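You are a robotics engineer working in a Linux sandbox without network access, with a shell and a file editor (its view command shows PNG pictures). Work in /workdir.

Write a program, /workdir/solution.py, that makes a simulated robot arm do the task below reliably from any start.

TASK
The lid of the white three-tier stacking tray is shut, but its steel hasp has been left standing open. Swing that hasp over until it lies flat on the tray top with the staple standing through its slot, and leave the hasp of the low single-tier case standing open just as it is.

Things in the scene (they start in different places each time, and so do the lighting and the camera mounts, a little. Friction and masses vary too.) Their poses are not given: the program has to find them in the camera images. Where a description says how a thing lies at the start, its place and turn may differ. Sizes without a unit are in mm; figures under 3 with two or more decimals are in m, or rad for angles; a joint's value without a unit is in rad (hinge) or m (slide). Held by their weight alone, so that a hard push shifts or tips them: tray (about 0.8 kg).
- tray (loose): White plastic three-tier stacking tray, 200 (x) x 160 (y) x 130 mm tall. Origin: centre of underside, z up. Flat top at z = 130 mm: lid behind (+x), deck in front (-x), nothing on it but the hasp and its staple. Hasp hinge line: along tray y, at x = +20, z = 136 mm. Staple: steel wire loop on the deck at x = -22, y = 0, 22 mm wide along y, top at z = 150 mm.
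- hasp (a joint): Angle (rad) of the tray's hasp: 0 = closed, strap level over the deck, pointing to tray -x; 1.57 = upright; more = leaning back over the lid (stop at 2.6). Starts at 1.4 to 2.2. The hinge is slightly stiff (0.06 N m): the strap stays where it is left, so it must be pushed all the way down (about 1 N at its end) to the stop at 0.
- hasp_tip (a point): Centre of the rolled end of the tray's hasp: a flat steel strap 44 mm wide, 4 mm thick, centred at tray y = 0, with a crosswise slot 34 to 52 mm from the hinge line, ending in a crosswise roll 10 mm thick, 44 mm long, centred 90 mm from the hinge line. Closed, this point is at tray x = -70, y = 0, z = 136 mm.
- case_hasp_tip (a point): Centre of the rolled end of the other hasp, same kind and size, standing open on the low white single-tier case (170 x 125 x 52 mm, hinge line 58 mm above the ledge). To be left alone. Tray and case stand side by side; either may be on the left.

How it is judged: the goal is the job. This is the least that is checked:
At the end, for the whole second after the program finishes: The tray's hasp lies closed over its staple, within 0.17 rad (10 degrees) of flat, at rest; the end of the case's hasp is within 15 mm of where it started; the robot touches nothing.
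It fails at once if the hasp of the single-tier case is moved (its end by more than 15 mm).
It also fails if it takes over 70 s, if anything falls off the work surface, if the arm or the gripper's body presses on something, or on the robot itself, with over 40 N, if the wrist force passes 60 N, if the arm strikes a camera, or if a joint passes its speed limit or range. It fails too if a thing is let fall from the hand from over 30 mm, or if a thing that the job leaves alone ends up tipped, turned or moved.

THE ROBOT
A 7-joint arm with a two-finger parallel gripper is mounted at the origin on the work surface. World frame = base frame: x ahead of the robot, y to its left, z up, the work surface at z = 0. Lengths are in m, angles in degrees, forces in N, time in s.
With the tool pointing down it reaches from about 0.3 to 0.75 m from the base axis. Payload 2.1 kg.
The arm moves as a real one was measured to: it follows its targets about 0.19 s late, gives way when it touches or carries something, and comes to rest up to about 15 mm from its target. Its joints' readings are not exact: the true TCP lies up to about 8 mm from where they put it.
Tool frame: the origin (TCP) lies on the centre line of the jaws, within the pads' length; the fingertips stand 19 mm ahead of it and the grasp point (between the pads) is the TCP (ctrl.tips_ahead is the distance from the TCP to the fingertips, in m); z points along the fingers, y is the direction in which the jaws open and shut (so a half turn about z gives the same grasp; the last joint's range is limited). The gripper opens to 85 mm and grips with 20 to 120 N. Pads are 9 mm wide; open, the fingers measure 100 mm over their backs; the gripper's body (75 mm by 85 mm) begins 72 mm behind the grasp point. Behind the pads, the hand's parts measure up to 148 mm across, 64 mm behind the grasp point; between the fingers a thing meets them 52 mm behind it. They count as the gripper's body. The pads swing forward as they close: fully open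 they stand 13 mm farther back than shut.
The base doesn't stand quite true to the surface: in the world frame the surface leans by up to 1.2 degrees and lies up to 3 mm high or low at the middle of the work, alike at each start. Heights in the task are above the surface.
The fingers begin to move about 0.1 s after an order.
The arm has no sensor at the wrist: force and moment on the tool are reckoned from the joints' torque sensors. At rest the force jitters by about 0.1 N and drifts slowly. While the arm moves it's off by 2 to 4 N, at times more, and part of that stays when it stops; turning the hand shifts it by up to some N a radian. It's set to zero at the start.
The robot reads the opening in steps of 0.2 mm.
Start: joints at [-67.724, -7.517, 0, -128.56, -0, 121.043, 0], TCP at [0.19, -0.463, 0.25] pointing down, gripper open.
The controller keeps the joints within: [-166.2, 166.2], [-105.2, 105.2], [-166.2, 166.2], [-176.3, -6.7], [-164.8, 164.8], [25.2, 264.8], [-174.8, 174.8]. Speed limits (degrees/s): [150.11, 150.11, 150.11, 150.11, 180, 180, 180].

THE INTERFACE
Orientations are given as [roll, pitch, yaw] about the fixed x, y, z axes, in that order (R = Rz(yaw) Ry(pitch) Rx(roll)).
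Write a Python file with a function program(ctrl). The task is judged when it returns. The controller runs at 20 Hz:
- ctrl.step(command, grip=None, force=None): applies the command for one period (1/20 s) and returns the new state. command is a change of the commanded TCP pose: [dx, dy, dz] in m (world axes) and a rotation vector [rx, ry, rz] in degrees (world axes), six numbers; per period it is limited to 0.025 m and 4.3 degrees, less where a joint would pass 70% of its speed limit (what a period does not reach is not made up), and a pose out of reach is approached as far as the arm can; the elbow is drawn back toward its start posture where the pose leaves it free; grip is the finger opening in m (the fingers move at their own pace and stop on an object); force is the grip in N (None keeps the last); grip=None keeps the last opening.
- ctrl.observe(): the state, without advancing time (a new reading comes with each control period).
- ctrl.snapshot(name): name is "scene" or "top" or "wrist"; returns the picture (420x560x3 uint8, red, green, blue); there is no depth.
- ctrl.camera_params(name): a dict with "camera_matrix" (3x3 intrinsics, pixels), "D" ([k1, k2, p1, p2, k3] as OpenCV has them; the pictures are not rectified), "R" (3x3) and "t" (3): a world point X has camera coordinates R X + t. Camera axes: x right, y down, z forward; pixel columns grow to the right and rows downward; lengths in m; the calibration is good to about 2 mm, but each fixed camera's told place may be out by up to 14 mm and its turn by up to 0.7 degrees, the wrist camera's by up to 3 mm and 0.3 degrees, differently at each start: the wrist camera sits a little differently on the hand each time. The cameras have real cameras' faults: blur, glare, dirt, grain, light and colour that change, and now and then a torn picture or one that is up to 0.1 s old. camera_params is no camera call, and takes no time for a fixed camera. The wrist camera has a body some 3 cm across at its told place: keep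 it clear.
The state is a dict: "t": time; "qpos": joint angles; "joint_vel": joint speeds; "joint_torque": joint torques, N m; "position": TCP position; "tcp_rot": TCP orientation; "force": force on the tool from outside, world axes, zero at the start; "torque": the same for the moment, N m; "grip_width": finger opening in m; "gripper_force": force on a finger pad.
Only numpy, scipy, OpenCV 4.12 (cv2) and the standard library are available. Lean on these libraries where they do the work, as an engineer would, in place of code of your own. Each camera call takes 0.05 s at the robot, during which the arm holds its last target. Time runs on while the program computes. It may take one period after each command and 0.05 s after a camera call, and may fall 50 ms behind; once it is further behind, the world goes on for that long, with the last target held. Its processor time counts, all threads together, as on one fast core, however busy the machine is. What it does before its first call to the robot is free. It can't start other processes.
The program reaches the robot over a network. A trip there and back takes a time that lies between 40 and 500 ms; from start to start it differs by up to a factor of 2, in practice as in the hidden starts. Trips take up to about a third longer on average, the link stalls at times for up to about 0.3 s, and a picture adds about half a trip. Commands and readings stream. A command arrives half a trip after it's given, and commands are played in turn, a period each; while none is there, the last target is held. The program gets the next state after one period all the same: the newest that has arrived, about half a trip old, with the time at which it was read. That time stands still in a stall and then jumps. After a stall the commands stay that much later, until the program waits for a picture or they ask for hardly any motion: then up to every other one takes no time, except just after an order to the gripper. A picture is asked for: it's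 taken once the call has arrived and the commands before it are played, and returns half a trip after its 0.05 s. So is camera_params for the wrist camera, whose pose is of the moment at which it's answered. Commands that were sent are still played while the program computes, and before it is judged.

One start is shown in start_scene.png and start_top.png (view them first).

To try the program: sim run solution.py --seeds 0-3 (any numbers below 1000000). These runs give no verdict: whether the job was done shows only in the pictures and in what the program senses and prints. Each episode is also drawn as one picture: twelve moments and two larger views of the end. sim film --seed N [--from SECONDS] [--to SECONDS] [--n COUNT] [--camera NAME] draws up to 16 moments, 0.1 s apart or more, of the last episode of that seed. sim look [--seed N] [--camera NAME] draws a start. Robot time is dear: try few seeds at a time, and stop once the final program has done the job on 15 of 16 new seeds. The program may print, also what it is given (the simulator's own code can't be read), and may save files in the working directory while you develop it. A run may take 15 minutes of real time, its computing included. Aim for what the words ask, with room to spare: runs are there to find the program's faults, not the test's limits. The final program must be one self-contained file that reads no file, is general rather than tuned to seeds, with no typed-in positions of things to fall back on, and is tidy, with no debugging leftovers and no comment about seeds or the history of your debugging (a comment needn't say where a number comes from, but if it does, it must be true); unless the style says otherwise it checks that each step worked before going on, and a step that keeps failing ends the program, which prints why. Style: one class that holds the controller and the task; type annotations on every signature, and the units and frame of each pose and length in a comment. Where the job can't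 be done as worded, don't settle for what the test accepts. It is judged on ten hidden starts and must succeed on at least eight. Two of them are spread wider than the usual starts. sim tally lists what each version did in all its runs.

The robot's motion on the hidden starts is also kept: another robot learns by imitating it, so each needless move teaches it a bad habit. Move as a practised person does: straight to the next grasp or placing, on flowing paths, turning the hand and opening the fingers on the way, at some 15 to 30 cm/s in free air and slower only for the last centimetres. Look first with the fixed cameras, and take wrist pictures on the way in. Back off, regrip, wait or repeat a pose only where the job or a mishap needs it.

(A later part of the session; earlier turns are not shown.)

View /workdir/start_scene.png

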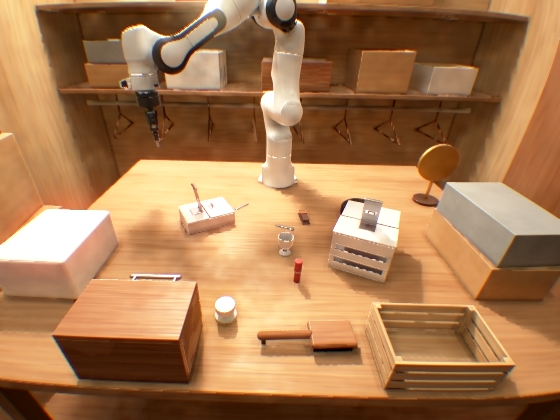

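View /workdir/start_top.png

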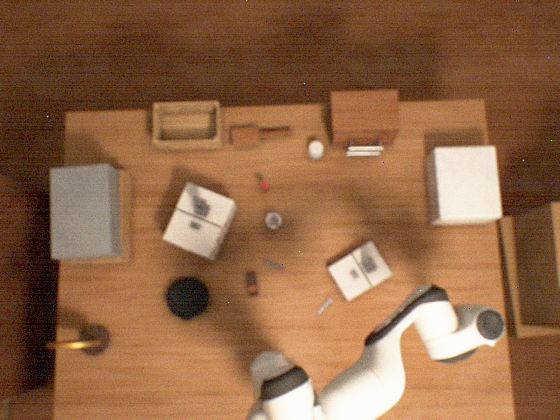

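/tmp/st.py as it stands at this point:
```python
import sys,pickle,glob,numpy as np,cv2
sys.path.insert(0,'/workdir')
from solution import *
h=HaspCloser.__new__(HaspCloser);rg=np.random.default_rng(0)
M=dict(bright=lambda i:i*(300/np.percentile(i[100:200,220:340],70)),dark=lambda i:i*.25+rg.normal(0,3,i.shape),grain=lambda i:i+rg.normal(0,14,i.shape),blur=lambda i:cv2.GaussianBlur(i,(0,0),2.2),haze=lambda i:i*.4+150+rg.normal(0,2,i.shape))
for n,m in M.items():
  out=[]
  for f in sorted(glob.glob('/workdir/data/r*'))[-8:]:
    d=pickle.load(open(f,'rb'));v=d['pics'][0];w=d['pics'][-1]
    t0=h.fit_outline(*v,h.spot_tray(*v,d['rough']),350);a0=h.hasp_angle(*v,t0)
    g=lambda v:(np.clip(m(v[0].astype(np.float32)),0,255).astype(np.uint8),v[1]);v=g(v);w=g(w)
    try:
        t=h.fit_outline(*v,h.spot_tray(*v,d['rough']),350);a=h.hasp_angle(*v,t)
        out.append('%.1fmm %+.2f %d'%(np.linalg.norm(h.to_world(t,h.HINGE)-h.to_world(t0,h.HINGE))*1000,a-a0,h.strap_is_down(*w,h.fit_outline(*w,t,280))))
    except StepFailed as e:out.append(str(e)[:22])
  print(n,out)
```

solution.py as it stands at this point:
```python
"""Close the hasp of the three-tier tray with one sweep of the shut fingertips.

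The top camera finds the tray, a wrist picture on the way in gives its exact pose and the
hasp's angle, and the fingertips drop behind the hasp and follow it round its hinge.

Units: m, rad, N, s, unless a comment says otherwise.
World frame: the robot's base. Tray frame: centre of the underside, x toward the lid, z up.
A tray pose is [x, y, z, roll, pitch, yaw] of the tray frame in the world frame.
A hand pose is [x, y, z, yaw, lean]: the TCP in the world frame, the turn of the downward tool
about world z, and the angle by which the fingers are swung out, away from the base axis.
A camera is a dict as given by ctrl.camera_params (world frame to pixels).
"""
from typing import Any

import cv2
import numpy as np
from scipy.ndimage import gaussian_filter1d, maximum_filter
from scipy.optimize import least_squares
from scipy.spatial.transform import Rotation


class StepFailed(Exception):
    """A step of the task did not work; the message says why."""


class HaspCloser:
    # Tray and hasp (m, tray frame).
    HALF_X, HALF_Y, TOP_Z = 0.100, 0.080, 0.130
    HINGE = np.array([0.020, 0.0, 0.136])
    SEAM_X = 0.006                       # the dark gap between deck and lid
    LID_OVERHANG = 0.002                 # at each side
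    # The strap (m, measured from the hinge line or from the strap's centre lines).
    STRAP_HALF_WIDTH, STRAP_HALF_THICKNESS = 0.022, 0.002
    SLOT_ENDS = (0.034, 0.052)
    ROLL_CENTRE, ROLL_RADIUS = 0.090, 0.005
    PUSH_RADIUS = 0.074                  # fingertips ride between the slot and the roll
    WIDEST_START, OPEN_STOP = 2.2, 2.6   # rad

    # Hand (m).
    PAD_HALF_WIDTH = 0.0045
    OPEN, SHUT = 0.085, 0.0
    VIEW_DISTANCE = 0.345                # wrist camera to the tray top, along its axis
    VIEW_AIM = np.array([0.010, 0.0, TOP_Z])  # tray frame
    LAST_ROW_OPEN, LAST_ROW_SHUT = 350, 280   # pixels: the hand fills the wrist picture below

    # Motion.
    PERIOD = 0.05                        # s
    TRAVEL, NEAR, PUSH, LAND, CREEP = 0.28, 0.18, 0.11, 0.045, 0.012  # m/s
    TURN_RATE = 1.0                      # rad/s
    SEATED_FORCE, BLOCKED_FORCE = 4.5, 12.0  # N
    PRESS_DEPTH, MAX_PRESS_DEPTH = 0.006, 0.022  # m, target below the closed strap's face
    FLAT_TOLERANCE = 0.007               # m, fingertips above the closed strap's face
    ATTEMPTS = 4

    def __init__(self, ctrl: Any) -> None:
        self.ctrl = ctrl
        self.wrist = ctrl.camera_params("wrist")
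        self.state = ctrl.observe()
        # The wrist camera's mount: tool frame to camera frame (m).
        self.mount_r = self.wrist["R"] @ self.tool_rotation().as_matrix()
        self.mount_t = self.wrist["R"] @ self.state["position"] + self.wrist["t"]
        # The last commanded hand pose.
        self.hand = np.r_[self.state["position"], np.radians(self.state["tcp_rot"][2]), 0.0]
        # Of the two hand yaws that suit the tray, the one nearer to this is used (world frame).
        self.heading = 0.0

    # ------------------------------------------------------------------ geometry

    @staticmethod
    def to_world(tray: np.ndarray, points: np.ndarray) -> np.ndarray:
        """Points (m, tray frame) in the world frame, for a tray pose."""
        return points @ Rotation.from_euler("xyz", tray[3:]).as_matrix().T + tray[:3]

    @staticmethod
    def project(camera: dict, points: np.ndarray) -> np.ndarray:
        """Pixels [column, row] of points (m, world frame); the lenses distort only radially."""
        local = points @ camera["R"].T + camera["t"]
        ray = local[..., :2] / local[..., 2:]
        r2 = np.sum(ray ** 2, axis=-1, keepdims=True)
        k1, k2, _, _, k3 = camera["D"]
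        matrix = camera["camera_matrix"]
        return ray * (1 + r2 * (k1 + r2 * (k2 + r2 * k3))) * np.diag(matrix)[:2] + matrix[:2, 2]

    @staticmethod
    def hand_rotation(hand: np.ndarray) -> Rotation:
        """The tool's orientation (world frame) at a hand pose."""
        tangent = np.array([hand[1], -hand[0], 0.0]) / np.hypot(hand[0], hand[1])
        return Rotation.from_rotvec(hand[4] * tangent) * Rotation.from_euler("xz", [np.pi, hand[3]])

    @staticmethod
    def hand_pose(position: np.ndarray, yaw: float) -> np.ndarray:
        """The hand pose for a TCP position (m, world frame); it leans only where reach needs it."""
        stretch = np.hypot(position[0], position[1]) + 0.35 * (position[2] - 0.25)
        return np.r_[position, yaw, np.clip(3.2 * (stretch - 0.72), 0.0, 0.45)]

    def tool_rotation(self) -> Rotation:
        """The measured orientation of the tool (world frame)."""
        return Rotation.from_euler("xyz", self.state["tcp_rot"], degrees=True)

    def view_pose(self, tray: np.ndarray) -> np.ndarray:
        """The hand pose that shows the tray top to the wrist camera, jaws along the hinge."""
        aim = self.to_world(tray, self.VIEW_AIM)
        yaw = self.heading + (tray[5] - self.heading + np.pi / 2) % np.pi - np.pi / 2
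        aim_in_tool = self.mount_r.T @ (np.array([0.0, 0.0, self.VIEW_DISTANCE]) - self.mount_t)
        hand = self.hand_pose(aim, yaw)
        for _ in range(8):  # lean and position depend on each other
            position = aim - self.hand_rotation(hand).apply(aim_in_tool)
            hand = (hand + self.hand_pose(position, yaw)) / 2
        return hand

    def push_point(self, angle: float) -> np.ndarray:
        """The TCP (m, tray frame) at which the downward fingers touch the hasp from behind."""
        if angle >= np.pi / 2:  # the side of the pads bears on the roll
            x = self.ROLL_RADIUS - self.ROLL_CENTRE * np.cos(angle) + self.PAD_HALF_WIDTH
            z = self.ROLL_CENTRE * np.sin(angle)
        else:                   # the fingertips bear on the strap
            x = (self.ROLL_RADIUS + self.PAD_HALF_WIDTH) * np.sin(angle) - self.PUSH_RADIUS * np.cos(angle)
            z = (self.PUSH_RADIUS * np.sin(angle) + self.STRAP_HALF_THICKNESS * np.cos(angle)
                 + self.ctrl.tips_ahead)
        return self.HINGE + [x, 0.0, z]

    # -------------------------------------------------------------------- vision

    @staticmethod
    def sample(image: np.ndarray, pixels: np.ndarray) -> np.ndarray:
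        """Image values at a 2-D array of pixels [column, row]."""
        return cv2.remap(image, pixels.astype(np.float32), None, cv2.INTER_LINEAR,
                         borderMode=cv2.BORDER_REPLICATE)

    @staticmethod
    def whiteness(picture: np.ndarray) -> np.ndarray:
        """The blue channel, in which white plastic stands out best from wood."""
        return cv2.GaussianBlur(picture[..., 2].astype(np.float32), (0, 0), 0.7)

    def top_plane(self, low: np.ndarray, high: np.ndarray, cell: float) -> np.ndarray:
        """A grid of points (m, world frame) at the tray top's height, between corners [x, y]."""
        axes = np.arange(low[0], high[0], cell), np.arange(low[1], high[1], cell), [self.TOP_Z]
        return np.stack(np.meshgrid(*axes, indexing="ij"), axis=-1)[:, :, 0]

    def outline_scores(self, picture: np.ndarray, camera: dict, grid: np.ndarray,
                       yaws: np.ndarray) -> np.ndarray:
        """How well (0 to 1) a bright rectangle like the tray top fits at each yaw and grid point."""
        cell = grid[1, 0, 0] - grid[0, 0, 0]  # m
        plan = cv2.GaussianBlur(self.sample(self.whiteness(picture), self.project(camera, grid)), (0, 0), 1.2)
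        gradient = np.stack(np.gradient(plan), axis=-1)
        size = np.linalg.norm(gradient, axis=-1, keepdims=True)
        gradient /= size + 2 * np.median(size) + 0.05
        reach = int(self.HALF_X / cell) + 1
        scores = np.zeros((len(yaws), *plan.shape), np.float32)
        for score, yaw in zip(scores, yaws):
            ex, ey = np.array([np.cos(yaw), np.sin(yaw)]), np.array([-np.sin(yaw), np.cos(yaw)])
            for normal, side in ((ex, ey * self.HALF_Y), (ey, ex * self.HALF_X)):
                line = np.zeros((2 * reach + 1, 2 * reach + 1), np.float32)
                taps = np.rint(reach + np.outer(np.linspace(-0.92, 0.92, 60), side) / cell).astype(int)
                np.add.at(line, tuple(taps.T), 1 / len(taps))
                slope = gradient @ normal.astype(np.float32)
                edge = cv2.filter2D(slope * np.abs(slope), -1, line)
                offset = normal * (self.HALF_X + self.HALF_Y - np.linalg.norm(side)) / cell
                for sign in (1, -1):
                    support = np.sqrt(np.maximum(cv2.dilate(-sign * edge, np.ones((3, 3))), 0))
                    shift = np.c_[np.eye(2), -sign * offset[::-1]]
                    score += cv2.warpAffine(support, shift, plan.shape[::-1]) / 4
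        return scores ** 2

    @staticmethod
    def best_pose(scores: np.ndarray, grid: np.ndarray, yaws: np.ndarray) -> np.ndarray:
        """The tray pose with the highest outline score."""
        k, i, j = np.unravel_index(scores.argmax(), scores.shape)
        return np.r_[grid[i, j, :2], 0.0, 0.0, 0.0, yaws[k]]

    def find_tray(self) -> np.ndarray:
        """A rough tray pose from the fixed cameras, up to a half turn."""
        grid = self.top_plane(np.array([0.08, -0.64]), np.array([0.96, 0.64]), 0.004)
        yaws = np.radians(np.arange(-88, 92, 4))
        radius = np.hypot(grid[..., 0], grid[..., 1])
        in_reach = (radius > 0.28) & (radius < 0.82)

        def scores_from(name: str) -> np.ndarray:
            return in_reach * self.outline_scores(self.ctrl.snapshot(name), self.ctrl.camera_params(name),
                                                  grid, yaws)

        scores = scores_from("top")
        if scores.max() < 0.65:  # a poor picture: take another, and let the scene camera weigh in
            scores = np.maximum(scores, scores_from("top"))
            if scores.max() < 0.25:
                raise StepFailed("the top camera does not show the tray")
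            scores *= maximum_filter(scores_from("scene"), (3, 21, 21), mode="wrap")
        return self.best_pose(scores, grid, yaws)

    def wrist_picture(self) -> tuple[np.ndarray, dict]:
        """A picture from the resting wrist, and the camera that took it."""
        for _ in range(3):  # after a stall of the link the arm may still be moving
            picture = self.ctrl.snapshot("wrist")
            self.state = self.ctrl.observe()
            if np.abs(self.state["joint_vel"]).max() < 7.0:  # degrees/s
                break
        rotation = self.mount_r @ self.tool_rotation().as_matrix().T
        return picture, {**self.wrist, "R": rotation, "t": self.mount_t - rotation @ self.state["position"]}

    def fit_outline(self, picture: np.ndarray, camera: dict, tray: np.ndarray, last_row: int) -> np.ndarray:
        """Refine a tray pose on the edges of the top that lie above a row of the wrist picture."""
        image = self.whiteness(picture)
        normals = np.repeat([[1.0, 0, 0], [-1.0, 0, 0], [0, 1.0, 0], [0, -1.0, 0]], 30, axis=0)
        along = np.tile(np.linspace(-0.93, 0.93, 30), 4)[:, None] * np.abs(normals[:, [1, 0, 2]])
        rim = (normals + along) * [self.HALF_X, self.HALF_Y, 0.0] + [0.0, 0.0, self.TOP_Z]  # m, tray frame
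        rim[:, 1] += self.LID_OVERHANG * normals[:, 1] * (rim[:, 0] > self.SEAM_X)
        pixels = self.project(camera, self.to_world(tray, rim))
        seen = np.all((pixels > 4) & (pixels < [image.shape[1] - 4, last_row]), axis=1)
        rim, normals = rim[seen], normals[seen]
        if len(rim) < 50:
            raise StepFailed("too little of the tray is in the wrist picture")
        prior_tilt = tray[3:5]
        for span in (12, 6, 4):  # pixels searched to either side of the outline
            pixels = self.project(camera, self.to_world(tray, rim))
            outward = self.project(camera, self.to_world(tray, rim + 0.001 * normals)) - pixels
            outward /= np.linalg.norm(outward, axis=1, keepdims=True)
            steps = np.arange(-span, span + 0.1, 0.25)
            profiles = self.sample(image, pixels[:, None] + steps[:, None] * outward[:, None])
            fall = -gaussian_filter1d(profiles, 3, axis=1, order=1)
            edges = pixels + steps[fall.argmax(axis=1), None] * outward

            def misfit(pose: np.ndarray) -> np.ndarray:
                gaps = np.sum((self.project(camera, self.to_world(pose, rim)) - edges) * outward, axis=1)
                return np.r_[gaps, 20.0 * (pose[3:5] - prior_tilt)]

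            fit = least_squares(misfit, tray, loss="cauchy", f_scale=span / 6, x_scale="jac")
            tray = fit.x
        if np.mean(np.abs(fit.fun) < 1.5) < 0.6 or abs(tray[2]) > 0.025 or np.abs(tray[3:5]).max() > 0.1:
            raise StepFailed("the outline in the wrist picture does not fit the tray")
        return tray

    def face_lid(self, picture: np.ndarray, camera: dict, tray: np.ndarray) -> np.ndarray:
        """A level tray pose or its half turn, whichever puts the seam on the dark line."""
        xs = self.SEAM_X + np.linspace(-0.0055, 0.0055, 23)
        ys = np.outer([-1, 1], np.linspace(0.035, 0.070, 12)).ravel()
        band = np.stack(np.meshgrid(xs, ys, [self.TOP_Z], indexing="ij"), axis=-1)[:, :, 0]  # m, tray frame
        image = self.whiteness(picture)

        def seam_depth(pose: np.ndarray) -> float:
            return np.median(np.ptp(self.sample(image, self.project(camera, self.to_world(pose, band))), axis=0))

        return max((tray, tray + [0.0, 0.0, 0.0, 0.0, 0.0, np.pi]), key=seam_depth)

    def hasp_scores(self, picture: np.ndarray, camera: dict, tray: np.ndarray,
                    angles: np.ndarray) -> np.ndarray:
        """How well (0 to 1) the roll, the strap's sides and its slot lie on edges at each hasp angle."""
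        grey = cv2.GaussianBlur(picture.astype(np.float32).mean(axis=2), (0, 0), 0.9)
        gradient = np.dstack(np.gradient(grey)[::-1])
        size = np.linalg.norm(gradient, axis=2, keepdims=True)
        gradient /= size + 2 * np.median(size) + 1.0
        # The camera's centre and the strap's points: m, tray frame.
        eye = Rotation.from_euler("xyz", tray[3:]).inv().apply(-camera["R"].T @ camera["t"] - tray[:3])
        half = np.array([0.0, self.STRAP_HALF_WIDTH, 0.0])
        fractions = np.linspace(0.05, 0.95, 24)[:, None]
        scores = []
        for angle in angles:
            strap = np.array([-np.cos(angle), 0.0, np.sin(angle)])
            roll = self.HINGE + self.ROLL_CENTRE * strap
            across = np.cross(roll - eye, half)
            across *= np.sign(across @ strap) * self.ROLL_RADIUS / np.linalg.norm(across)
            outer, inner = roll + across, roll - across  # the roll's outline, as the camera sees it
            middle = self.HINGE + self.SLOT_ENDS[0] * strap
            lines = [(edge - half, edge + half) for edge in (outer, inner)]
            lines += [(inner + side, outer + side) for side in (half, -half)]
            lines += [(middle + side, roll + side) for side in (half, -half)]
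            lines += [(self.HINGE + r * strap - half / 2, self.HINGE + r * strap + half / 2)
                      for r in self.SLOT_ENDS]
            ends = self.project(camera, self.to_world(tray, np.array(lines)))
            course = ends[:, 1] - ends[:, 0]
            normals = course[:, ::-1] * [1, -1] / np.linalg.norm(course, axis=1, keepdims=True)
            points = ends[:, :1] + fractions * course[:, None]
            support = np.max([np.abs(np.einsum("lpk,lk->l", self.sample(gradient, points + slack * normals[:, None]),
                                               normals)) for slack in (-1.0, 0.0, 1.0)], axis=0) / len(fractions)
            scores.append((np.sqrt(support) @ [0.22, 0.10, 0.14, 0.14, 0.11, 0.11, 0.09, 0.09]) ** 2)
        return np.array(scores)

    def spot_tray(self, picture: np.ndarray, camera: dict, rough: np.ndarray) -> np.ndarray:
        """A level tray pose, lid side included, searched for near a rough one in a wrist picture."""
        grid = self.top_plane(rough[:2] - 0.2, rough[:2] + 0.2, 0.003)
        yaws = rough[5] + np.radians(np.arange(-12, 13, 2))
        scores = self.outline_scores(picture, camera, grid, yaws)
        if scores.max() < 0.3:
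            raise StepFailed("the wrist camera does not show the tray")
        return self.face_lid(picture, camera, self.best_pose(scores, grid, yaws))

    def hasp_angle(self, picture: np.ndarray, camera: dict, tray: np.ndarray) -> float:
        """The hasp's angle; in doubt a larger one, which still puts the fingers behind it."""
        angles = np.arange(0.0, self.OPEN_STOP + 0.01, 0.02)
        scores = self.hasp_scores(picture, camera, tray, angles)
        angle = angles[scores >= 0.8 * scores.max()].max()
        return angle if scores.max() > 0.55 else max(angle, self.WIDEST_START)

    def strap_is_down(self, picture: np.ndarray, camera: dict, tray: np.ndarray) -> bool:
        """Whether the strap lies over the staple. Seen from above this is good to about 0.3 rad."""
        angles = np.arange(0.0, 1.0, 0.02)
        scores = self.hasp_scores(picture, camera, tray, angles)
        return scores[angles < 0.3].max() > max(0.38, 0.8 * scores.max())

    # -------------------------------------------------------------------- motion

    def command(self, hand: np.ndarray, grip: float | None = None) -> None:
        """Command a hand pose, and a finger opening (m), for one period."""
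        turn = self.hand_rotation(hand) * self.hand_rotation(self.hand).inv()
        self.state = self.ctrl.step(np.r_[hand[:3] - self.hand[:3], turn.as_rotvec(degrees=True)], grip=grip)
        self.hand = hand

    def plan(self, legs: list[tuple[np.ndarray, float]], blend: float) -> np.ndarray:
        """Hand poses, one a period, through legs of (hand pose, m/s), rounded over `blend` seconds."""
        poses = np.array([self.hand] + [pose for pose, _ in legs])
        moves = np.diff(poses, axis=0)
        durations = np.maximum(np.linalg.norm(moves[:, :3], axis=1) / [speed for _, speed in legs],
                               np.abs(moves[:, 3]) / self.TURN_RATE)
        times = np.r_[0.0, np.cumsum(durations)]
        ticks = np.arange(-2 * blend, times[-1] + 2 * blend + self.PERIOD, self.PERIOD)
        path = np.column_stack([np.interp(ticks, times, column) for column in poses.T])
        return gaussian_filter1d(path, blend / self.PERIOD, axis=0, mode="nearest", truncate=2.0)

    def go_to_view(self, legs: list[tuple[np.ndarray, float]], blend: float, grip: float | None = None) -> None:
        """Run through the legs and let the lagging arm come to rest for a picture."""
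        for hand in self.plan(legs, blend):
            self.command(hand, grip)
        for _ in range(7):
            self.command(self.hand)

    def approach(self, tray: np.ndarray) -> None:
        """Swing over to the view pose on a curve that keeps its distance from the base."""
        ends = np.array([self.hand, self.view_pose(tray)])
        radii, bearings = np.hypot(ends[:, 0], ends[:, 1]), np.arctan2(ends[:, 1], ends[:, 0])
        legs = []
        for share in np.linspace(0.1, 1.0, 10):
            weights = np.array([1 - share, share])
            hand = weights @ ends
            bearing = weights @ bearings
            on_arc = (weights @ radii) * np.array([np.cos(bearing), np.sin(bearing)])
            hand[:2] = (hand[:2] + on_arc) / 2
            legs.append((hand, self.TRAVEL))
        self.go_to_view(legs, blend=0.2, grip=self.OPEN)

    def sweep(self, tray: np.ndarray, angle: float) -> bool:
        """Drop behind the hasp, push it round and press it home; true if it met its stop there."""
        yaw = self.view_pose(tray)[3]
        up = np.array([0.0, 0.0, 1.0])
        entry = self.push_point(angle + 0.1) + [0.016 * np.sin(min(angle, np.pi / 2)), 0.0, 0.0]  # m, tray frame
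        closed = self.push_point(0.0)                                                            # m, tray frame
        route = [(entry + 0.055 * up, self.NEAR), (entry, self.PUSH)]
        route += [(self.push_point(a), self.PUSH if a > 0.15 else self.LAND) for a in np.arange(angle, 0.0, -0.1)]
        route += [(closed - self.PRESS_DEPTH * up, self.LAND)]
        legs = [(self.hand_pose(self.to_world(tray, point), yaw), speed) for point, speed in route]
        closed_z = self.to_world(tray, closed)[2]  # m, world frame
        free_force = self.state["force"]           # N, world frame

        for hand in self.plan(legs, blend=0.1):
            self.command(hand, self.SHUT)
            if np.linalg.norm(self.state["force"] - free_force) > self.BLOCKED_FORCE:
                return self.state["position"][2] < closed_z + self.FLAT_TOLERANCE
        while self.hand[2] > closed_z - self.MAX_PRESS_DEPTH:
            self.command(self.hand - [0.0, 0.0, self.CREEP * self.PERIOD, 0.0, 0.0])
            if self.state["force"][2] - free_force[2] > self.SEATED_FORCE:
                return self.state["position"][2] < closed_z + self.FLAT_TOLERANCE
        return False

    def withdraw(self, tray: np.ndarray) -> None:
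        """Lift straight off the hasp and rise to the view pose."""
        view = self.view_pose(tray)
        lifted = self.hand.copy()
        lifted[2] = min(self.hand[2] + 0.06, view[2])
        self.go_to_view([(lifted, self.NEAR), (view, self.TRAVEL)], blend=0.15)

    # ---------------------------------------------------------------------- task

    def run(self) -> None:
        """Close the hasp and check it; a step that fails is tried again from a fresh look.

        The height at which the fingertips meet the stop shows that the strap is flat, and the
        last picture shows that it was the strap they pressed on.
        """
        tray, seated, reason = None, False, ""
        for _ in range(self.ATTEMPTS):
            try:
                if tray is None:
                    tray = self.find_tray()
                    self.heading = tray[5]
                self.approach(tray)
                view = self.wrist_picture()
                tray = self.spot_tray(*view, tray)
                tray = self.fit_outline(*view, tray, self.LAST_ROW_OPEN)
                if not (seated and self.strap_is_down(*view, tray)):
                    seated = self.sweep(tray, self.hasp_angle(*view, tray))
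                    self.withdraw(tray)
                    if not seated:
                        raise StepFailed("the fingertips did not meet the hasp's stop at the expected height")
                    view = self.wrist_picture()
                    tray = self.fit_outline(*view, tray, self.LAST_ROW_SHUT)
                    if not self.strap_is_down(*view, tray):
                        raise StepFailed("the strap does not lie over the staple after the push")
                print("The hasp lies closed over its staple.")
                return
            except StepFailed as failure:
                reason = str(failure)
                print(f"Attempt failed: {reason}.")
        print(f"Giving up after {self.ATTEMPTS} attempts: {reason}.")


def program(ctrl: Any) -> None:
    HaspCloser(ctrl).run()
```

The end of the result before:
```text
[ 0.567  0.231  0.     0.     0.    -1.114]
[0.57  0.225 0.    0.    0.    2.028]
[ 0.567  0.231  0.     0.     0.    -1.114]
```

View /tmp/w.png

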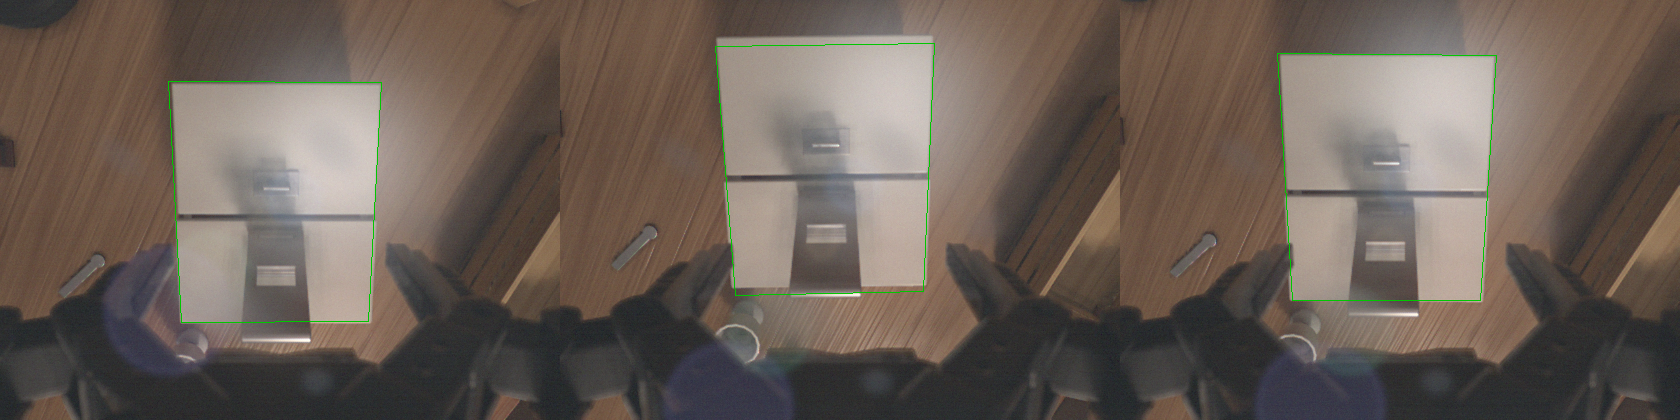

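```bash
cd /workdir; python3 - <<'E'
s=open('solution.py').read()
def rep(a,b):
    global s
    assert s.count(a)>=1,a
    s=s.replace(a,b)
a=s.index("    def face_lid(");b=s.index("    def hasp_scores(")
s=s[:a]+'''    def fit_either_way(self, picture: np.ndarray, camera: dict, tray: np.ndarray) -> np.ndarray:
        """The exact tray pose from a level one or its half turn, whichever fits and shows the seam."""
        xs = self.SEAM_X + np.linspace(-0.005, 0.005, 21)
        ys = np.outer([-1, 1], np.linspace(0.035, 0.070, 12)).ravel()
        band = np.stack(np.meshgrid(xs, ys, [self.TOP_Z], indexing="ij"), axis=-1)[:, :, 0]  # m, tray frame
        image = self.whiteness(picture)
        for turn in (0.0, np.pi):
            try:
                pose = self.fit_outline(picture, camera, np.r_[tray[:5], tray[5] + turn], self.LAST_ROW_OPEN)
            except StepFailed:
                continue
            seam, mirrored = (self.sample(image, self.project(camera, self.to_world(pose, band * [side, 1, 1])))
                              for side in (1, -1))
            if np.median(np.ptp(seam, axis=0)) > np.median(np.ptp(mirrored, axis=0)):
                return pose
        raise StepFailed("the outline and seam in the wrist picture do not fit the tray")

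'''+s[b:]
rep("return self.face_lid(picture, camera, self.best_pose(scores, grid, yaws))","return self.best_pose(scores, grid, yaws)")
rep("A level tray pose, lid side included, searched for near a rough one in a wrist picture.","A level tray pose, up to a half turn, searched for near a rough one in a wrist picture.")
rep("tray = self.fit_outline(*view, tray, self.LAST_ROW_OPEN)","tray = self.fit_either_way(*view, tray)")
open('solution.py','w').write(s)
E
sed -i "s/h.fit_outline(\*v,h.spot_tray(\*v,d\['rough'\]),350)/h.fit_either_way(*v,h.spot_tray(*v,d['rough']))/g" /tmp/ev.py /tmp/st.py
cat > /tmp/f2.py <<'E'
import sys,pickle,glob,numpy as np,cv2
sys.path.insert(0,'/workdir')
from solution import *
h=HaspCloser.__new__(HaspCloser);rg=np.random.default_rng(1)
F=sorted(glob.glob('/workdir/data/r*'));V=[]
for f in F:
    d=pickle.load(open(f,'rb'));V.append((d['pics'][0],d['rough']))
V+=[(d['pics'][k],d['rough']) for k in(2,3)]
for v,r in V:
    t0=h.fit_either_way(*v,h.spot_tray(*v,r));E=[]
    for i in range(12):
        q=r+np.r_[rg.uniform(-.04,.04,2),0,0,0,rg.uniform(-.1,.1)+np.pi*(i%2)]
        try:t=h.fit_either_way(*v,h.spot_tray(*v,q));E.append(np.linalg.norm(h.to_world(t,h.HINGE)-h.to_world(t0,h.HINGE))*1000)
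        except StepFailed:E.append(999)
    print(np.degrees(t0[5]).round(),np.round(E,1))
E
python3 /tmp/f2.py; python3 /tmp/st.py
```

```text
22.0 [0.  0.1 0.  0.  0.1 0.  0.  0.  0.  0.  0.  0. ]
-35.0 [0.  0.  0.  0.  0.  0.  0.1 0.  0.  0.  0.  0. ]
-42.0 [0. 0. 0. 0. 0. 0. 0. 0. 0. 0. 0. 0.]
3.0 [0.1 0.  0.  0.  0.  0.  0.  0.  0.  0.  0.  0. ]
-12.0 [0. 0. 0. 0. 0. 0. 0. 0. 0. 0. 0. 0.]
-28.0 [0. 0. 0. 0. 0. 0. 0. 0. 0. 0. 0. 0.]
-64.0 [0.  0.1 0.1 0.  0.1 0.1 0.  0.  0.  0.1 0.  0. ]
-32.0 [0.  0.  0.  0.  0.  0.  0.  0.  0.  0.  0.  0.1]
-35.0 [0. 0. 0. 0. 0. 0. 0. 0. 0. 0. 0. 0.]
-64.0 [0.  0.  0.  0.1 0.  0.  0.  0.  0.  0.1 0.  0.1]
-64.0 [0. 0. 0. 0. 0. 0. 0. 0. 0. 0. 0. 0.]
-64.0 [0.  0.  0.  0.  0.  0.1 0.1 0.  0.  0.  0.1 0. ]
bright ['0.3mm +0.00 1', '0.6mm +0.00 1', '0.1mm +0.00 1', '0.1mm +0.00 1', '0.5mm -0.02 1', '0.5mm +0.30 1', '0.2mm +0.00 1', '0.5mm -0.02 1']
dark ['0.1mm +0.00 1', '0.0mm +0.00 1', '0.2mm +0.34 1', '0.1mm +0.38 1', '0.1mm +0.16 0', '0.1mm +0.30 1', '0.1mm +0.00 1', '0.1mm +0.16 0']
grain ['0.2mm +0.00 1', '0.0mm +0.00 1', '0.1mm +0.34 1', '0.1mm +0.38 1', '0.1mm -0.02 1', '0.3mm -0.02 1', '0.2mm +0.02 1', '0.5mm -0.02 1']
blur ['0.3mm +0.00 1', '0.2mm +0.04 1', '0.1mm +0.02 1', '0.3mm +0.02 1', '0.1mm +0.12 1', '0.3mm -0.02 1', '0.2mm +0.06 1', '0.1mm +0.12 1']
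haze ['0.0mm +0.00 1', '0.0mm +0.00 1', '0.0mm +0.00 1', '0.1mm +0.38 1', '0.1mm -0.02 1', '0.0mm -0.02 1', '0.0mm +0.00 1', '0.1mm -0.02 1']
```

```bash
cd /workdir; python3 - <<'E'
s=open('solution.py').read()
a=s.index("        for hand in self.plan(legs, blend=0.1)");b=s.index("    def withdraw(")
s=s[:a]+'''        for hand in self.plan(legs, blend=0.1):
            self.command(hand, self.SHUT)
            if np.linalg.norm(self.state["force"] - free_force) > self.BLOCKED_FORCE:
                break
        else:
            while self.state["force"][2] - free_force[2] < self.SEATED_FORCE:
                if self.hand[2] < closed_z - self.MAX_PRESS_DEPTH:
                    return False
                self.command(self.hand - [0.0, 0.0, self.CREEP * self.PERIOD, 0.0, 0.0])
        height = self.state["position"][2] - closed_z  # m
        print(f"Pushed from {angle:.2f} rad; stopped {1000 * height:+.1f} mm from the flat strap's height.")
        return height < self.FLAT_TOLERANCE

'''+s[b:]
s=s.replace("offset = normal * (self.HALF_X + self.HALF_Y - np.linalg.norm(side)) / cell","offset = normal * distance / cell")
s=s.replace("for normal, side in ((ex, ey * self.HALF_Y), (ey, ex * self.HALF_X)):","for normal, distance, side in ((ex, self.HALF_X, ey * self.HALF_Y), (ey, self.HALF_Y, ex * self.HALF_X)):")
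s=s.replace('''up to a half turn."""
        grid = self.top_plane(np''','''up to a half turn."""
        # The searched area (m, world frame) covers all that the arm can reach in front of it.
        grid = self.top_plane(np''')
s=s.replace("  # m, tray frame\n        closed = self.push_point(0.0)                                                            # m, tray frame","\n        closed = self.push_point(0.0)").replace("        entry = self.push_point(angle + 0.1)","        # Points of the TCP's route: m, tray frame.\n        entry = self.push_point(angle + 0.1)")
open('solution.py','w').write(s)
E
cat solution.py; sim run solution.py --seeds 100-107
```

```text
"""Close the hasp of the three-tier tray with one sweep of the shut fingertips.

The top camera finds the tray, a wrist picture on the way in gives its exact pose and the
hasp's angle, and the fingertips drop behind the hasp and follow it round its hinge.

Units: m, rad, N, s, unless a comment says otherwise.
World frame: the robot's base. Tray frame: centre of the underside, x toward the lid, z up.
A tray pose is [x, y, z, roll, pitch, yaw] of the tray frame in the world frame.
A hand pose is [x, y, z, yaw, lean]: the TCP in the world frame, the turn of the downward tool
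about world z, and the angle by which the fingers are swung out, away from the base axis.
A camera is a dict as given by ctrl.camera_params (world frame to pixels).
"""
from typing import Any

import cv2
import numpy as np
from scipy.ndimage import gaussian_filter1d, maximum_filter
from scipy.optimize import least_squares
from scipy.spatial.transform import Rotation


class StepFailed(Exception):
    """A step of the task did not work; the message says why."""


class HaspCloser:
    # Tray and hasp (m, tray frame).
    HALF_X, HALF_Y, TOP_Z = 0.100, 0.080, 0.130
    HINGE = np.array([0.020, 0.0, 0.136])
    SEAM_X = 0.006                       # the dark gap between deck and lid
    LID_OVERHANG = 0.002                 # at each side
    # The strap (m, measured from the hinge line or from the strap's centre lines).
    STRAP_HALF_WIDTH, STRAP_HALF_THICKNESS = 0.022, 0.002
    SLOT_ENDS = (0.034, 0.052)
    ROLL_CENTRE, ROLL_RADIUS = 0.090, 0.005
    PUSH_RADIUS = 0.074                  # fingertips ride between the slot and the roll
    WIDEST_START, OPEN_STOP = 2.2, 2.6   # rad

    # Hand (m).
    PAD_HALF_WIDTH = 0.0045
    OPEN, SHUT = 0.085, 0.0
    VIEW_DISTANCE = 0.345                # wrist camera to the tray top, along its axis
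    VIEW_AIM = np.array([0.010, 0.0, TOP_Z])  # tray frame
    LAST_ROW_OPEN, LAST_ROW_SHUT = 350, 280   # pixels: the hand fills the wrist picture below

    # Motion.
    PERIOD = 0.05                        # s
    TRAVEL, NEAR, PUSH, LAND, CREEP = 0.28, 0.18, 0.11, 0.045, 0.012  # m/s
    TURN_RATE = 1.0                      # rad/s
    SEATED_FORCE, BLOCKED_FORCE = 4.5, 12.0  # N
    PRESS_DEPTH, MAX_PRESS_DEPTH = 0.006, 0.022  # m, target below the closed strap's face
    FLAT_TOLERANCE = 0.007               # m, fingertips above the closed strap's face
    ATTEMPTS = 4

    def __init__(self, ctrl: Any) -> None:
        self.ctrl = ctrl
        self.wrist = ctrl.camera_params("wrist")
        self.state = ctrl.observe()
        # The wrist camera's mount: tool frame to camera frame (m).
        self.mount_r = self.wrist["R"] @ self.tool_rotation().as_matrix()
        self.mount_t = self.wrist["R"] @ self.state["position"] + self.wrist["t"]
        # The last commanded hand pose.
        self.hand = np.r_[self.state["position"], np.radians(self.state["tcp_rot"][2]), 0.0]
        # Of the two hand yaws that suit the tray, the one nearer to this is used (world frame).
        self.heading = 0.0

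    # ------------------------------------------------------------------ geometry

    @staticmethod
    def to_world(tray: np.ndarray, points: np.ndarray) -> np.ndarray:
        """Points (m, tray frame) in the world frame, for a tray pose."""
        return points @ Rotation.from_euler("xyz", tray[3:]).as_matrix().T + tray[:3]

    @staticmethod
    def project(camera: dict, points: np.ndarray) -> np.ndarray:
        """Pixels [column, row] of points (m, world frame); the lenses distort only radially."""
        local = points @ camera["R"].T + camera["t"]
        ray = local[..., :2] / local[..., 2:]
        r2 = np.sum(ray ** 2, axis=-1, keepdims=True)
        k1, k2, _, _, k3 = camera["D"]
        matrix = camera["camera_matrix"]
        return ray * (1 + r2 * (k1 + r2 * (k2 + r2 * k3))) * np.diag(matrix)[:2] + matrix[:2, 2]

    @staticmethod
    def hand_rotation(hand: np.ndarray) -> Rotation:
        """The tool's orientation (world frame) at a hand pose."""
        tangent = np.array([hand[1], -hand[0], 0.0]) / np.hypot(hand[0], hand[1])
        return Rotation.from_rotvec(hand[4] * tangent) * Rotation.from_euler("xz", [np.pi, hand[3]])

    @staticmethod
    def hand_pose(position: np.ndarray, yaw: float) -> np.ndarray:
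        """The hand pose for a TCP position (m, world frame); it leans only where reach needs it."""
        stretch = np.hypot(position[0], position[1]) + 0.35 * (position[2] - 0.25)
        return np.r_[position, yaw, np.clip(3.2 * (stretch - 0.72), 0.0, 0.45)]

    def tool_rotation(self) -> Rotation:
        """The measured orientation of the tool (world frame)."""
        return Rotation.from_euler("xyz", self.state["tcp_rot"], degrees=True)

    def view_pose(self, tray: np.ndarray) -> np.ndarray:
        """The hand pose that shows the tray top to the wrist camera, jaws along the hinge."""
        aim = self.to_world(tray, self.VIEW_AIM)
        yaw = self.heading + (tray[5] - self.heading + np.pi / 2) % np.pi - np.pi / 2
        aim_in_tool = self.mount_r.T @ (np.array([0.0, 0.0, self.VIEW_DISTANCE]) - self.mount_t)
        hand = self.hand_pose(aim, yaw)
        for _ in range(8):  # lean and position depend on each other
            position = aim - self.hand_rotation(hand).apply(aim_in_tool)
            hand = (hand + self.hand_pose(position, yaw)) / 2
        return hand

    def push_point(self, angle: float) -> np.ndarray:
        """The TCP (m, tray frame) at which the downward fingers touch the hasp from behind."""
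        if angle >= np.pi / 2:  # the side of the pads bears on the roll
            x = self.ROLL_RADIUS - self.ROLL_CENTRE * np.cos(angle) + self.PAD_HALF_WIDTH
            z = self.ROLL_CENTRE * np.sin(angle)
        else:                   # the fingertips bear on the strap
            x = (self.ROLL_RADIUS + self.PAD_HALF_WIDTH) * np.sin(angle) - self.PUSH_RADIUS * np.cos(angle)
            z = (self.PUSH_RADIUS * np.sin(angle) + self.STRAP_HALF_THICKNESS * np.cos(angle)
                 + self.ctrl.tips_ahead)
        return self.HINGE + [x, 0.0, z]

    # -------------------------------------------------------------------- vision

    @staticmethod
    def sample(image: np.ndarray, pixels: np.ndarray) -> np.ndarray:
        """Image values at a 2-D array of pixels [column, row]."""
        return cv2.remap(image, pixels.astype(np.float32), None, cv2.INTER_LINEAR,
                         borderMode=cv2.BORDER_REPLICATE)

    @staticmethod
    def whiteness(picture: np.ndarray) -> np.ndarray:
        """The blue channel, in which white plastic stands out best from wood."""
        return cv2.GaussianBlur(picture[..., 2].astype(np.float32), (0, 0), 0.7)

    def top_plane(self, low: np.ndarray, high: np.ndarray, cell: float) -> np.ndarray:
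        """A grid of points (m, world frame) at the tray top's height, between corners [x, y]."""
        axes = np.arange(low[0], high[0], cell), np.arange(low[1], high[1], cell), [self.TOP_Z]
        return np.stack(np.meshgrid(*axes, indexing="ij"), axis=-1)[:, :, 0]

    def outline_scores(self, picture: np.ndarray, camera: dict, grid: np.ndarray,
                       yaws: np.ndarray) -> np.ndarray:
        """How well (0 to 1) a bright rectangle like the tray top fits at each yaw and grid point."""
        cell = grid[1, 0, 0] - grid[0, 0, 0]  # m
        plan = cv2.GaussianBlur(self.sample(self.whiteness(picture), self.project(camera, grid)), (0, 0), 1.2)
        gradient = np.stack(np.gradient(plan), axis=-1)
        size = np.linalg.norm(gradient, axis=-1, keepdims=True)
        gradient /= size + 2 * np.median(size) + 0.05
        reach = int(self.HALF_X / cell) + 1
        scores = np.zeros((len(yaws), *plan.shape), np.float32)
        for score, yaw in zip(scores, yaws):
            ex, ey = np.array([np.cos(yaw), np.sin(yaw)]), np.array([-np.sin(yaw), np.cos(yaw)])
            for normal, distance, side in ((ex, self.HALF_X, ey * self.HALF_Y), (ey, self.HALF_Y, ex * self.HALF_X)):
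                line = np.zeros((2 * reach + 1, 2 * reach + 1), np.float32)
                taps = np.rint(reach + np.outer(np.linspace(-0.92, 0.92, 60), side) / cell).astype(int)
                np.add.at(line, tuple(taps.T), 1 / len(taps))
                slope = gradient @ normal.astype(np.float32)
                edge = cv2.filter2D(slope * np.abs(slope), -1, line)
                offset = normal * distance / cell
                for sign in (1, -1):
                    support = np.sqrt(np.maximum(cv2.dilate(-sign * edge, np.ones((3, 3))), 0))
                    shift = np.c_[np.eye(2), -sign * offset[::-1]]
                    score += cv2.warpAffine(support, shift, plan.shape[::-1]) / 4
        return scores ** 2

    @staticmethod
    def best_pose(scores: np.ndarray, grid: np.ndarray, yaws: np.ndarray) -> np.ndarray:
        """The tray pose with the highest outline score."""
        k, i, j = np.unravel_index(scores.argmax(), scores.shape)
        return np.r_[grid[i, j, :2], 0.0, 0.0, 0.0, yaws[k]]

    def find_tray(self) -> np.ndarray:
        """A rough tray pose from the fixed cameras, up to a half turn."""
        # The searched area (m, world frame) covers all that the arm can reach in front of it.
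        grid = self.top_plane(np.array([0.08, -0.64]), np.array([0.96, 0.64]), 0.004)
        yaws = np.radians(np.arange(-88, 92, 4))
        radius = np.hypot(grid[..., 0], grid[..., 1])
        in_reach = (radius > 0.28) & (radius < 0.82)

        def scores_from(name: str) -> np.ndarray:
            return in_reach * self.outline_scores(self.ctrl.snapshot(name), self.ctrl.camera_params(name),
                                                  grid, yaws)

        scores = scores_from("top")
        if scores.max() < 0.65:  # a poor picture: take another, and let the scene camera weigh in
            scores = np.maximum(scores, scores_from("top"))
            if scores.max() < 0.25:
                raise StepFailed("the top camera does not show the tray")
            scores *= maximum_filter(scores_from("scene"), (3, 21, 21), mode="wrap")
        return self.best_pose(scores, grid, yaws)

    def wrist_picture(self) -> tuple[np.ndarray, dict]:
        """A picture from the resting wrist, and the camera that took it."""
        for _ in range(3):  # after a stall of the link the arm may still be moving
            picture = self.ctrl.snapshot("wrist")
            self.state = self.ctrl.observe()
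            if np.abs(self.state["joint_vel"]).max() < 7.0:  # degrees/s
                break
        rotation = self.mount_r @ self.tool_rotation().as_matrix().T
        return picture, {**self.wrist, "R": rotation, "t": self.mount_t - rotation @ self.state["position"]}

    def fit_outline(self, picture: np.ndarray, camera: dict, tray: np.ndarray, last_row: int) -> np.ndarray:
        """Refine a tray pose on the edges of the top that lie above a row of the wrist picture."""
        image = self.whiteness(picture)
        normals = np.repeat([[1.0, 0, 0], [-1.0, 0, 0], [0, 1.0, 0], [0, -1.0, 0]], 30, axis=0)
        along = np.tile(np.linspace(-0.93, 0.93, 30), 4)[:, None] * np.abs(normals[:, [1, 0, 2]])
        rim = (normals + along) * [self.HALF_X, self.HALF_Y, 0.0] + [0.0, 0.0, self.TOP_Z]  # m, tray frame
        rim[:, 1] += self.LID_OVERHANG * normals[:, 1] * (rim[:, 0] > self.SEAM_X)
        pixels = self.project(camera, self.to_world(tray, rim))
        seen = np.all((pixels > 4) & (pixels < [image.shape[1] - 4, last_row]), axis=1)
        rim, normals = rim[seen], normals[seen]
        if len(rim) < 50:
            raise StepFailed("too little of the tray is in the wrist picture")
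        prior_tilt = tray[3:5]
        for span in (12, 6, 4):  # pixels searched to either side of the outline
            pixels = self.project(camera, self.to_world(tray, rim))
            outward = self.project(camera, self.to_world(tray, rim + 0.001 * normals)) - pixels
            outward /= np.linalg.norm(outward, axis=1, keepdims=True)
            steps = np.arange(-span, span + 0.1, 0.25)
            profiles = self.sample(image, pixels[:, None] + steps[:, None] * outward[:, None])
            fall = -gaussian_filter1d(profiles, 3, axis=1, order=1)
            edges = pixels + steps[fall.argmax(axis=1), None] * outward

            def misfit(pose: np.ndarray) -> np.ndarray:
                gaps = np.sum((self.project(camera, self.to_world(pose, rim)) - edges) * outward, axis=1)
                return np.r_[gaps, 20.0 * (pose[3:5] - prior_tilt)]

            fit = least_squares(misfit, tray, loss="cauchy", f_scale=span / 6, x_scale="jac")
            tray = fit.x
        if np.mean(np.abs(fit.fun) < 1.5) < 0.6 or abs(tray[2]) > 0.025 or np.abs(tray[3:5]).max() > 0.1:
            raise StepFailed("the outline in the wrist picture does not fit the tray")
        return tray

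    def fit_either_way(self, picture: np.ndarray, camera: dict, tray: np.ndarray) -> np.ndarray:
        """The exact tray pose from a level one or its half turn, whichever fits and shows the seam."""
        xs = self.SEAM_X + np.linspace(-0.005, 0.005, 21)
        ys = np.outer([-1, 1], np.linspace(0.035, 0.070, 12)).ravel()
        band = np.stack(np.meshgrid(xs, ys, [self.TOP_Z], indexing="ij"), axis=-1)[:, :, 0]  # m, tray frame
        image = self.whiteness(picture)
        for turn in (0.0, np.pi):
            try:
                pose = self.fit_outline(picture, camera, np.r_[tray[:5], tray[5] + turn], self.LAST_ROW_OPEN)
            except StepFailed:
                continue
            seam, mirrored = (self.sample(image, self.project(camera, self.to_world(pose, band * [side, 1, 1])))
                              for side in (1, -1))
            if np.median(np.ptp(seam, axis=0)) > np.median(np.ptp(mirrored, axis=0)):
                return pose
        raise StepFailed("the outline and seam in the wrist picture do not fit the tray")

    def hasp_scores(self, picture: np.ndarray, camera: dict, tray: np.ndarray,
                    angles: np.ndarray) -> np.ndarray:
        """How well (0 to 1) the roll, the strap's sides and its slot lie on edges at each hasp angle."""
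        grey = cv2.GaussianBlur(picture.astype(np.float32).mean(axis=2), (0, 0), 0.9)
        gradient = np.dstack(np.gradient(grey)[::-1])
        size = np.linalg.norm(gradient, axis=2, keepdims=True)
        gradient /= size + 2 * np.median(size) + 1.0
        # The camera's centre and the strap's points: m, tray frame.
        eye = Rotation.from_euler("xyz", tray[3:]).inv().apply(-camera["R"].T @ camera["t"] - tray[:3])
        half = np.array([0.0, self.STRAP_HALF_WIDTH, 0.0])
        fractions = np.linspace(0.05, 0.95, 24)[:, None]
        scores = []
        for angle in angles:
            strap = np.array([-np.cos(angle), 0.0, np.sin(angle)])
            roll = self.HINGE + self.ROLL_CENTRE * strap
            across = np.cross(roll - eye, half)
            across *= np.sign(across @ strap) * self.ROLL_RADIUS / np.linalg.norm(across)
            outer, inner = roll + across, roll - across  # the roll's outline, as the camera sees it
            middle = self.HINGE + self.SLOT_ENDS[0] * strap
            lines = [(edge - half, edge + half) for edge in (outer, inner)]
            lines += [(inner + side, outer + side) for side in (half, -half)]
            lines += [(middle + side, roll + side) for side in (half, -half)]
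            lines += [(self.HINGE + r * strap - half / 2, self.HINGE + r * strap + half / 2)
                      for r in self.SLOT_ENDS]
            ends = self.project(camera, self.to_world(tray, np.array(lines)))
            course = ends[:, 1] - ends[:, 0]
            normals = course[:, ::-1] * [1, -1] / np.linalg.norm(course, axis=1, keepdims=True)
            points = ends[:, :1] + fractions * course[:, None]
            support = np.max([np.abs(np.einsum("lpk,lk->l", self.sample(gradient, points + slack * normals[:, None]),
                                               normals)) for slack in (-1.0, 0.0, 1.0)], axis=0) / len(fractions)
            scores.append((np.sqrt(support) @ [0.22, 0.10, 0.14, 0.14, 0.11, 0.11, 0.09, 0.09]) ** 2)
        return np.array(scores)

    def spot_tray(self, picture: np.ndarray, camera: dict, rough: np.ndarray) -> np.ndarray:
        """A level tray pose, up to a half turn, searched for near a rough one in a wrist picture."""
        grid = self.top_plane(rough[:2] - 0.2, rough[:2] + 0.2, 0.003)
        yaws = rough[5] + np.radians(np.arange(-12, 13, 2))
        scores = self.outline_scores(picture, camera, grid, yaws)
        if scores.max() < 0.3:
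            raise StepFailed("the wrist camera does not show the tray")
        return self.best_pose(scores, grid, yaws)

    def hasp_angle(self, picture: np.ndarray, camera: dict, tray: np.ndarray) -> float:
        """The hasp's angle; in doubt a larger one, which still puts the fingers behind it."""
        angles = np.arange(0.0, self.OPEN_STOP + 0.01, 0.02)
        scores = self.hasp_scores(picture, camera, tray, angles)
        angle = angles[scores >= 0.8 * scores.max()].max()
        return angle if scores.max() > 0.55 else max(angle, self.WIDEST_START)

    def strap_is_down(self, picture: np.ndarray, camera: dict, tray: np.ndarray) -> bool:
        """Whether the strap lies over the staple. Seen from above this is good to about 0.3 rad."""
        angles = np.arange(0.0, 1.0, 0.02)
        scores = self.hasp_scores(picture, camera, tray, angles)
        return scores[angles < 0.3].max() > max(0.38, 0.8 * scores.max())

    # -------------------------------------------------------------------- motion

    def command(self, hand: np.ndarray, grip: float | None = None) -> None:
        """Command a hand pose, and a finger opening (m), for one period."""
        turn = self.hand_rotation(hand) * self.hand_rotation(self.hand).inv()
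        self.state = self.ctrl.step(np.r_[hand[:3] - self.hand[:3], turn.as_rotvec(degrees=True)], grip=grip)
        self.hand = hand

    def plan(self, legs: list[tuple[np.ndarray, float]], blend: float) -> np.ndarray:
        """Hand poses, one a period, through legs of (hand pose, m/s), rounded over `blend` seconds."""
        poses = np.array([self.hand] + [pose for pose, _ in legs])
        moves = np.diff(poses, axis=0)
        durations = np.maximum(np.linalg.norm(moves[:, :3], axis=1) / [speed for _, speed in legs],
                               np.abs(moves[:, 3]) / self.TURN_RATE)
        times = np.r_[0.0, np.cumsum(durations)]
        ticks = np.arange(-2 * blend, times[-1] + 2 * blend + self.PERIOD, self.PERIOD)
        path = np.column_stack([np.interp(ticks, times, column) for column in poses.T])
        return gaussian_filter1d(path, blend / self.PERIOD, axis=0, mode="nearest", truncate=2.0)

    def go_to_view(self, legs: list[tuple[np.ndarray, float]], blend: float, grip: float | None = None) -> None:
        """Run through the legs and let the lagging arm come to rest for a picture."""
        for hand in self.plan(legs, blend):
            self.command(hand, grip)
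        for _ in range(7):
            self.command(self.hand)

    def approach(self, tray: np.ndarray) -> None:
        """Swing over to the view pose on a curve that keeps its distance from the base."""
        ends = np.array([self.hand, self.view_pose(tray)])
        radii, bearings = np.hypot(ends[:, 0], ends[:, 1]), np.arctan2(ends[:, 1], ends[:, 0])
        legs = []
        for share in np.linspace(0.1, 1.0, 10):
            weights = np.array([1 - share, share])
            hand = weights @ ends
            bearing = weights @ bearings
            on_arc = (weights @ radii) * np.array([np.cos(bearing), np.sin(bearing)])
            hand[:2] = (hand[:2] + on_arc) / 2
            legs.append((hand, self.TRAVEL))
        self.go_to_view(legs, blend=0.2, grip=self.OPEN)

    def sweep(self, tray: np.ndarray, angle: float) -> bool:
        """Drop behind the hasp, push it round and press it home; true if it met its stop there."""
        yaw = self.view_pose(tray)[3]
        up = np.array([0.0, 0.0, 1.0])
        # Points of the TCP's route: m, tray frame.
        entry = self.push_point(angle + 0.1) + [0.016 * np.sin(min(angle, np.pi / 2)), 0.0, 0.0]
        closed = self.push_point(0.0)
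        route = [(entry + 0.055 * up, self.NEAR), (entry, self.PUSH)]
        route += [(self.push_point(a), self.PUSH if a > 0.15 else self.LAND) for a in np.arange(angle, 0.0, -0.1)]
        route += [(closed - self.PRESS_DEPTH * up, self.LAND)]
        legs = [(self.hand_pose(self.to_world(tray, point), yaw), speed) for point, speed in route]
        closed_z = self.to_world(tray, closed)[2]  # m, world frame
        free_force = self.state["force"]           # N, world frame

        for hand in self.plan(legs, blend=0.1):
            self.command(hand, self.SHUT)
            if np.linalg.norm(self.state["force"] - free_force) > self.BLOCKED_FORCE:
                break
        else:
            while self.state["force"][2] - free_force[2] < self.SEATED_FORCE:
                if self.hand[2] < closed_z - self.MAX_PRESS_DEPTH:
                    return False
                self.command(self.hand - [0.0, 0.0, self.CREEP * self.PERIOD, 0.0, 0.0])
        height = self.state["position"][2] - closed_z  # m
        print(f"Pushed from {angle:.2f} rad; stopped {1000 * height:+.1f} mm from the flat strap's height.")
        return height < self.FLAT_TOLERANCE

    def withdraw(self, tray: np.ndarray) -> None:
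        """Lift straight off the hasp and rise to the view pose."""
        view = self.view_pose(tray)
        lifted = self.hand.copy()
        lifted[2] = min(self.hand[2] + 0.06, view[2])
        self.go_to_view([(lifted, self.NEAR), (view, self.TRAVEL)], blend=0.15)

    # ---------------------------------------------------------------------- task

    def run(self) -> None:
        """Close the hasp and check it; a step that fails is tried again from a fresh look.

        The height at which the fingertips meet the stop shows that the strap is flat, and the
        last picture shows that it was the strap they pressed on.
        """
        tray, seated, reason = None, False, ""
        for _ in range(self.ATTEMPTS):
            try:
                if tray is None:
                    tray = self.find_tray()
                    self.heading = tray[5]
                self.approach(tray)
                view = self.wrist_picture()
                tray = self.spot_tray(*view, tray)
                tray = self.fit_either_way(*view, tray)
                if not (seated and self.strap_is_down(*view, tray)):
                    seated = self.sweep(tray, self.hasp_angle(*view, tray))
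                    self.withdraw(tray)
                    if not seated:
                        raise StepFailed("the fingertips did not meet the hasp's stop at the expected height")
                    view = self.wrist_picture()
                    tray = self.fit_outline(*view, tray, self.LAST_ROW_SHUT)
                    if not self.strap_is_down(*view, tray):
                        raise StepFailed("the strap does not lie over the staple after the push")
                print("The hasp lies closed over its staple.")
                return
            except StepFailed as failure:
                reason = str(failure)
                print(f"Attempt failed: {reason}.")
        print(f"Giving up after {self.ATTEMPTS} attempts: {reason}.")


def program(ctrl: Any) -> None:
    HaspCloser(ctrl).run()
seed 100: ran (12.99 s, 0.51 s of it while the program computed)
  peaks (forces smoothed over 0.04 s; joint_speed as a share of its limit): {'wrist_N': 8.98, 'joint_speed': 0.2}
  printed:
    Pushed from 1.58 rad; stopped +2.9 mm from the flat strap's height.
    The hasp lies closed over its staple.
seed 101: ran (13.57 s, 0.48 s of it while the program computed)
  peaks (forces smoothed over 0.04 s; joint_speed as a share of its limit): {'wrist_N': 7.37, 'joint_speed': 0.21}
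  printed:
    Pushed from 1.60 rad; stopped +0.6 mm from the flat strap's height.
    The hasp lies closed over its staple.
seed 102: ran (13.9 s, 0.57 s of it while the program computed)
  peaks (forces smoothed over 0.04 s; joint_speed as a share of its limit): {'wrist_N': 11.57, 'joint_speed': 0.2}
  printed:
    Pushed from 1.60 rad; stopped +6.0 mm from the flat strap's height.
    The hasp lies closed over its staple.
seed 103: ran (12.67 s, 0.51 s of it while the program computed)
  peaks (forces smoothed over 0.04 s; joint_speed as a share of its limit): {'wrist_N': 6.86, 'joint_speed': 0.2}
  printed:
    Pushed from 1.76 rad; stopped +1.0 mm from the flat strap's height.
    The hasp lies closed over its staple.
seed 104: ran (14.22 s, 0.51 s of it while the program computed)
  peaks (forces smoothed over 0.04 s; joint_speed as a share of its limit): {'wrist_N': 9.81, 'joint_speed': 0.2}
  printed:
    Pushed from 2.12 rad; stopped +1.9 mm from the flat strap's height.
    The hasp lies closed over its staple.
seed 105: ran (13.29 s, 0.53 s of it while the program computed)
  peaks (forces smoothed over 0.04 s; joint_speed as a share of its limit): {'wrist_N': 6.85, 'joint_speed': 0.25}
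  printed:
    Pushed from 1.64 rad; stopped +2.5 mm from the flat strap's height.
    The hasp lies closed over its staple.
seed 106: ran (11.93 s, 0.52 s of it while the program computed)
  peaks (forces smoothed over 0.04 s; joint_speed as a share of its limit): {'wrist_N': 7.54, 'joint_speed': 0.25}
  printed:
    Pushed from 1.48 rad; stopped +1.3 mm from the flat strap's height.
    The hasp lies closed over its staple.
seed 107: ran (13.38 s, 0.48 s of it while the program computed)
  peaks (forces smoothed over 0.04 s; joint_speed as a share of its limit): {'wrist_N': 7.88, 'joint_speed': 0.24}
  printed:
    Pushed from 2.08 rad; stopped +3.3 mm from the flat strap's height.
    The hasp lies closed over its staple.
seed 100 drawn, picture: /workdir/pics/film_24_100.png
seed 101 drawn, picture: /workdir/pics/film_24_101.png
seed 102 drawn, picture: /workdir/pics/film_24_102.png
seed 103 drawn, picture: /workdir/pics/film_24_103.png
seed 104 drawn, picture: /workdir/pics/film_24_104.png
seed 105 drawn, picture: /workdir/pics/film_24_105.png
seed 106 drawn, picture: /workdir/pics/film_24_106.png
seed 107 drawn, picture: /workdir/pics/film_24_107.png
8 run
```

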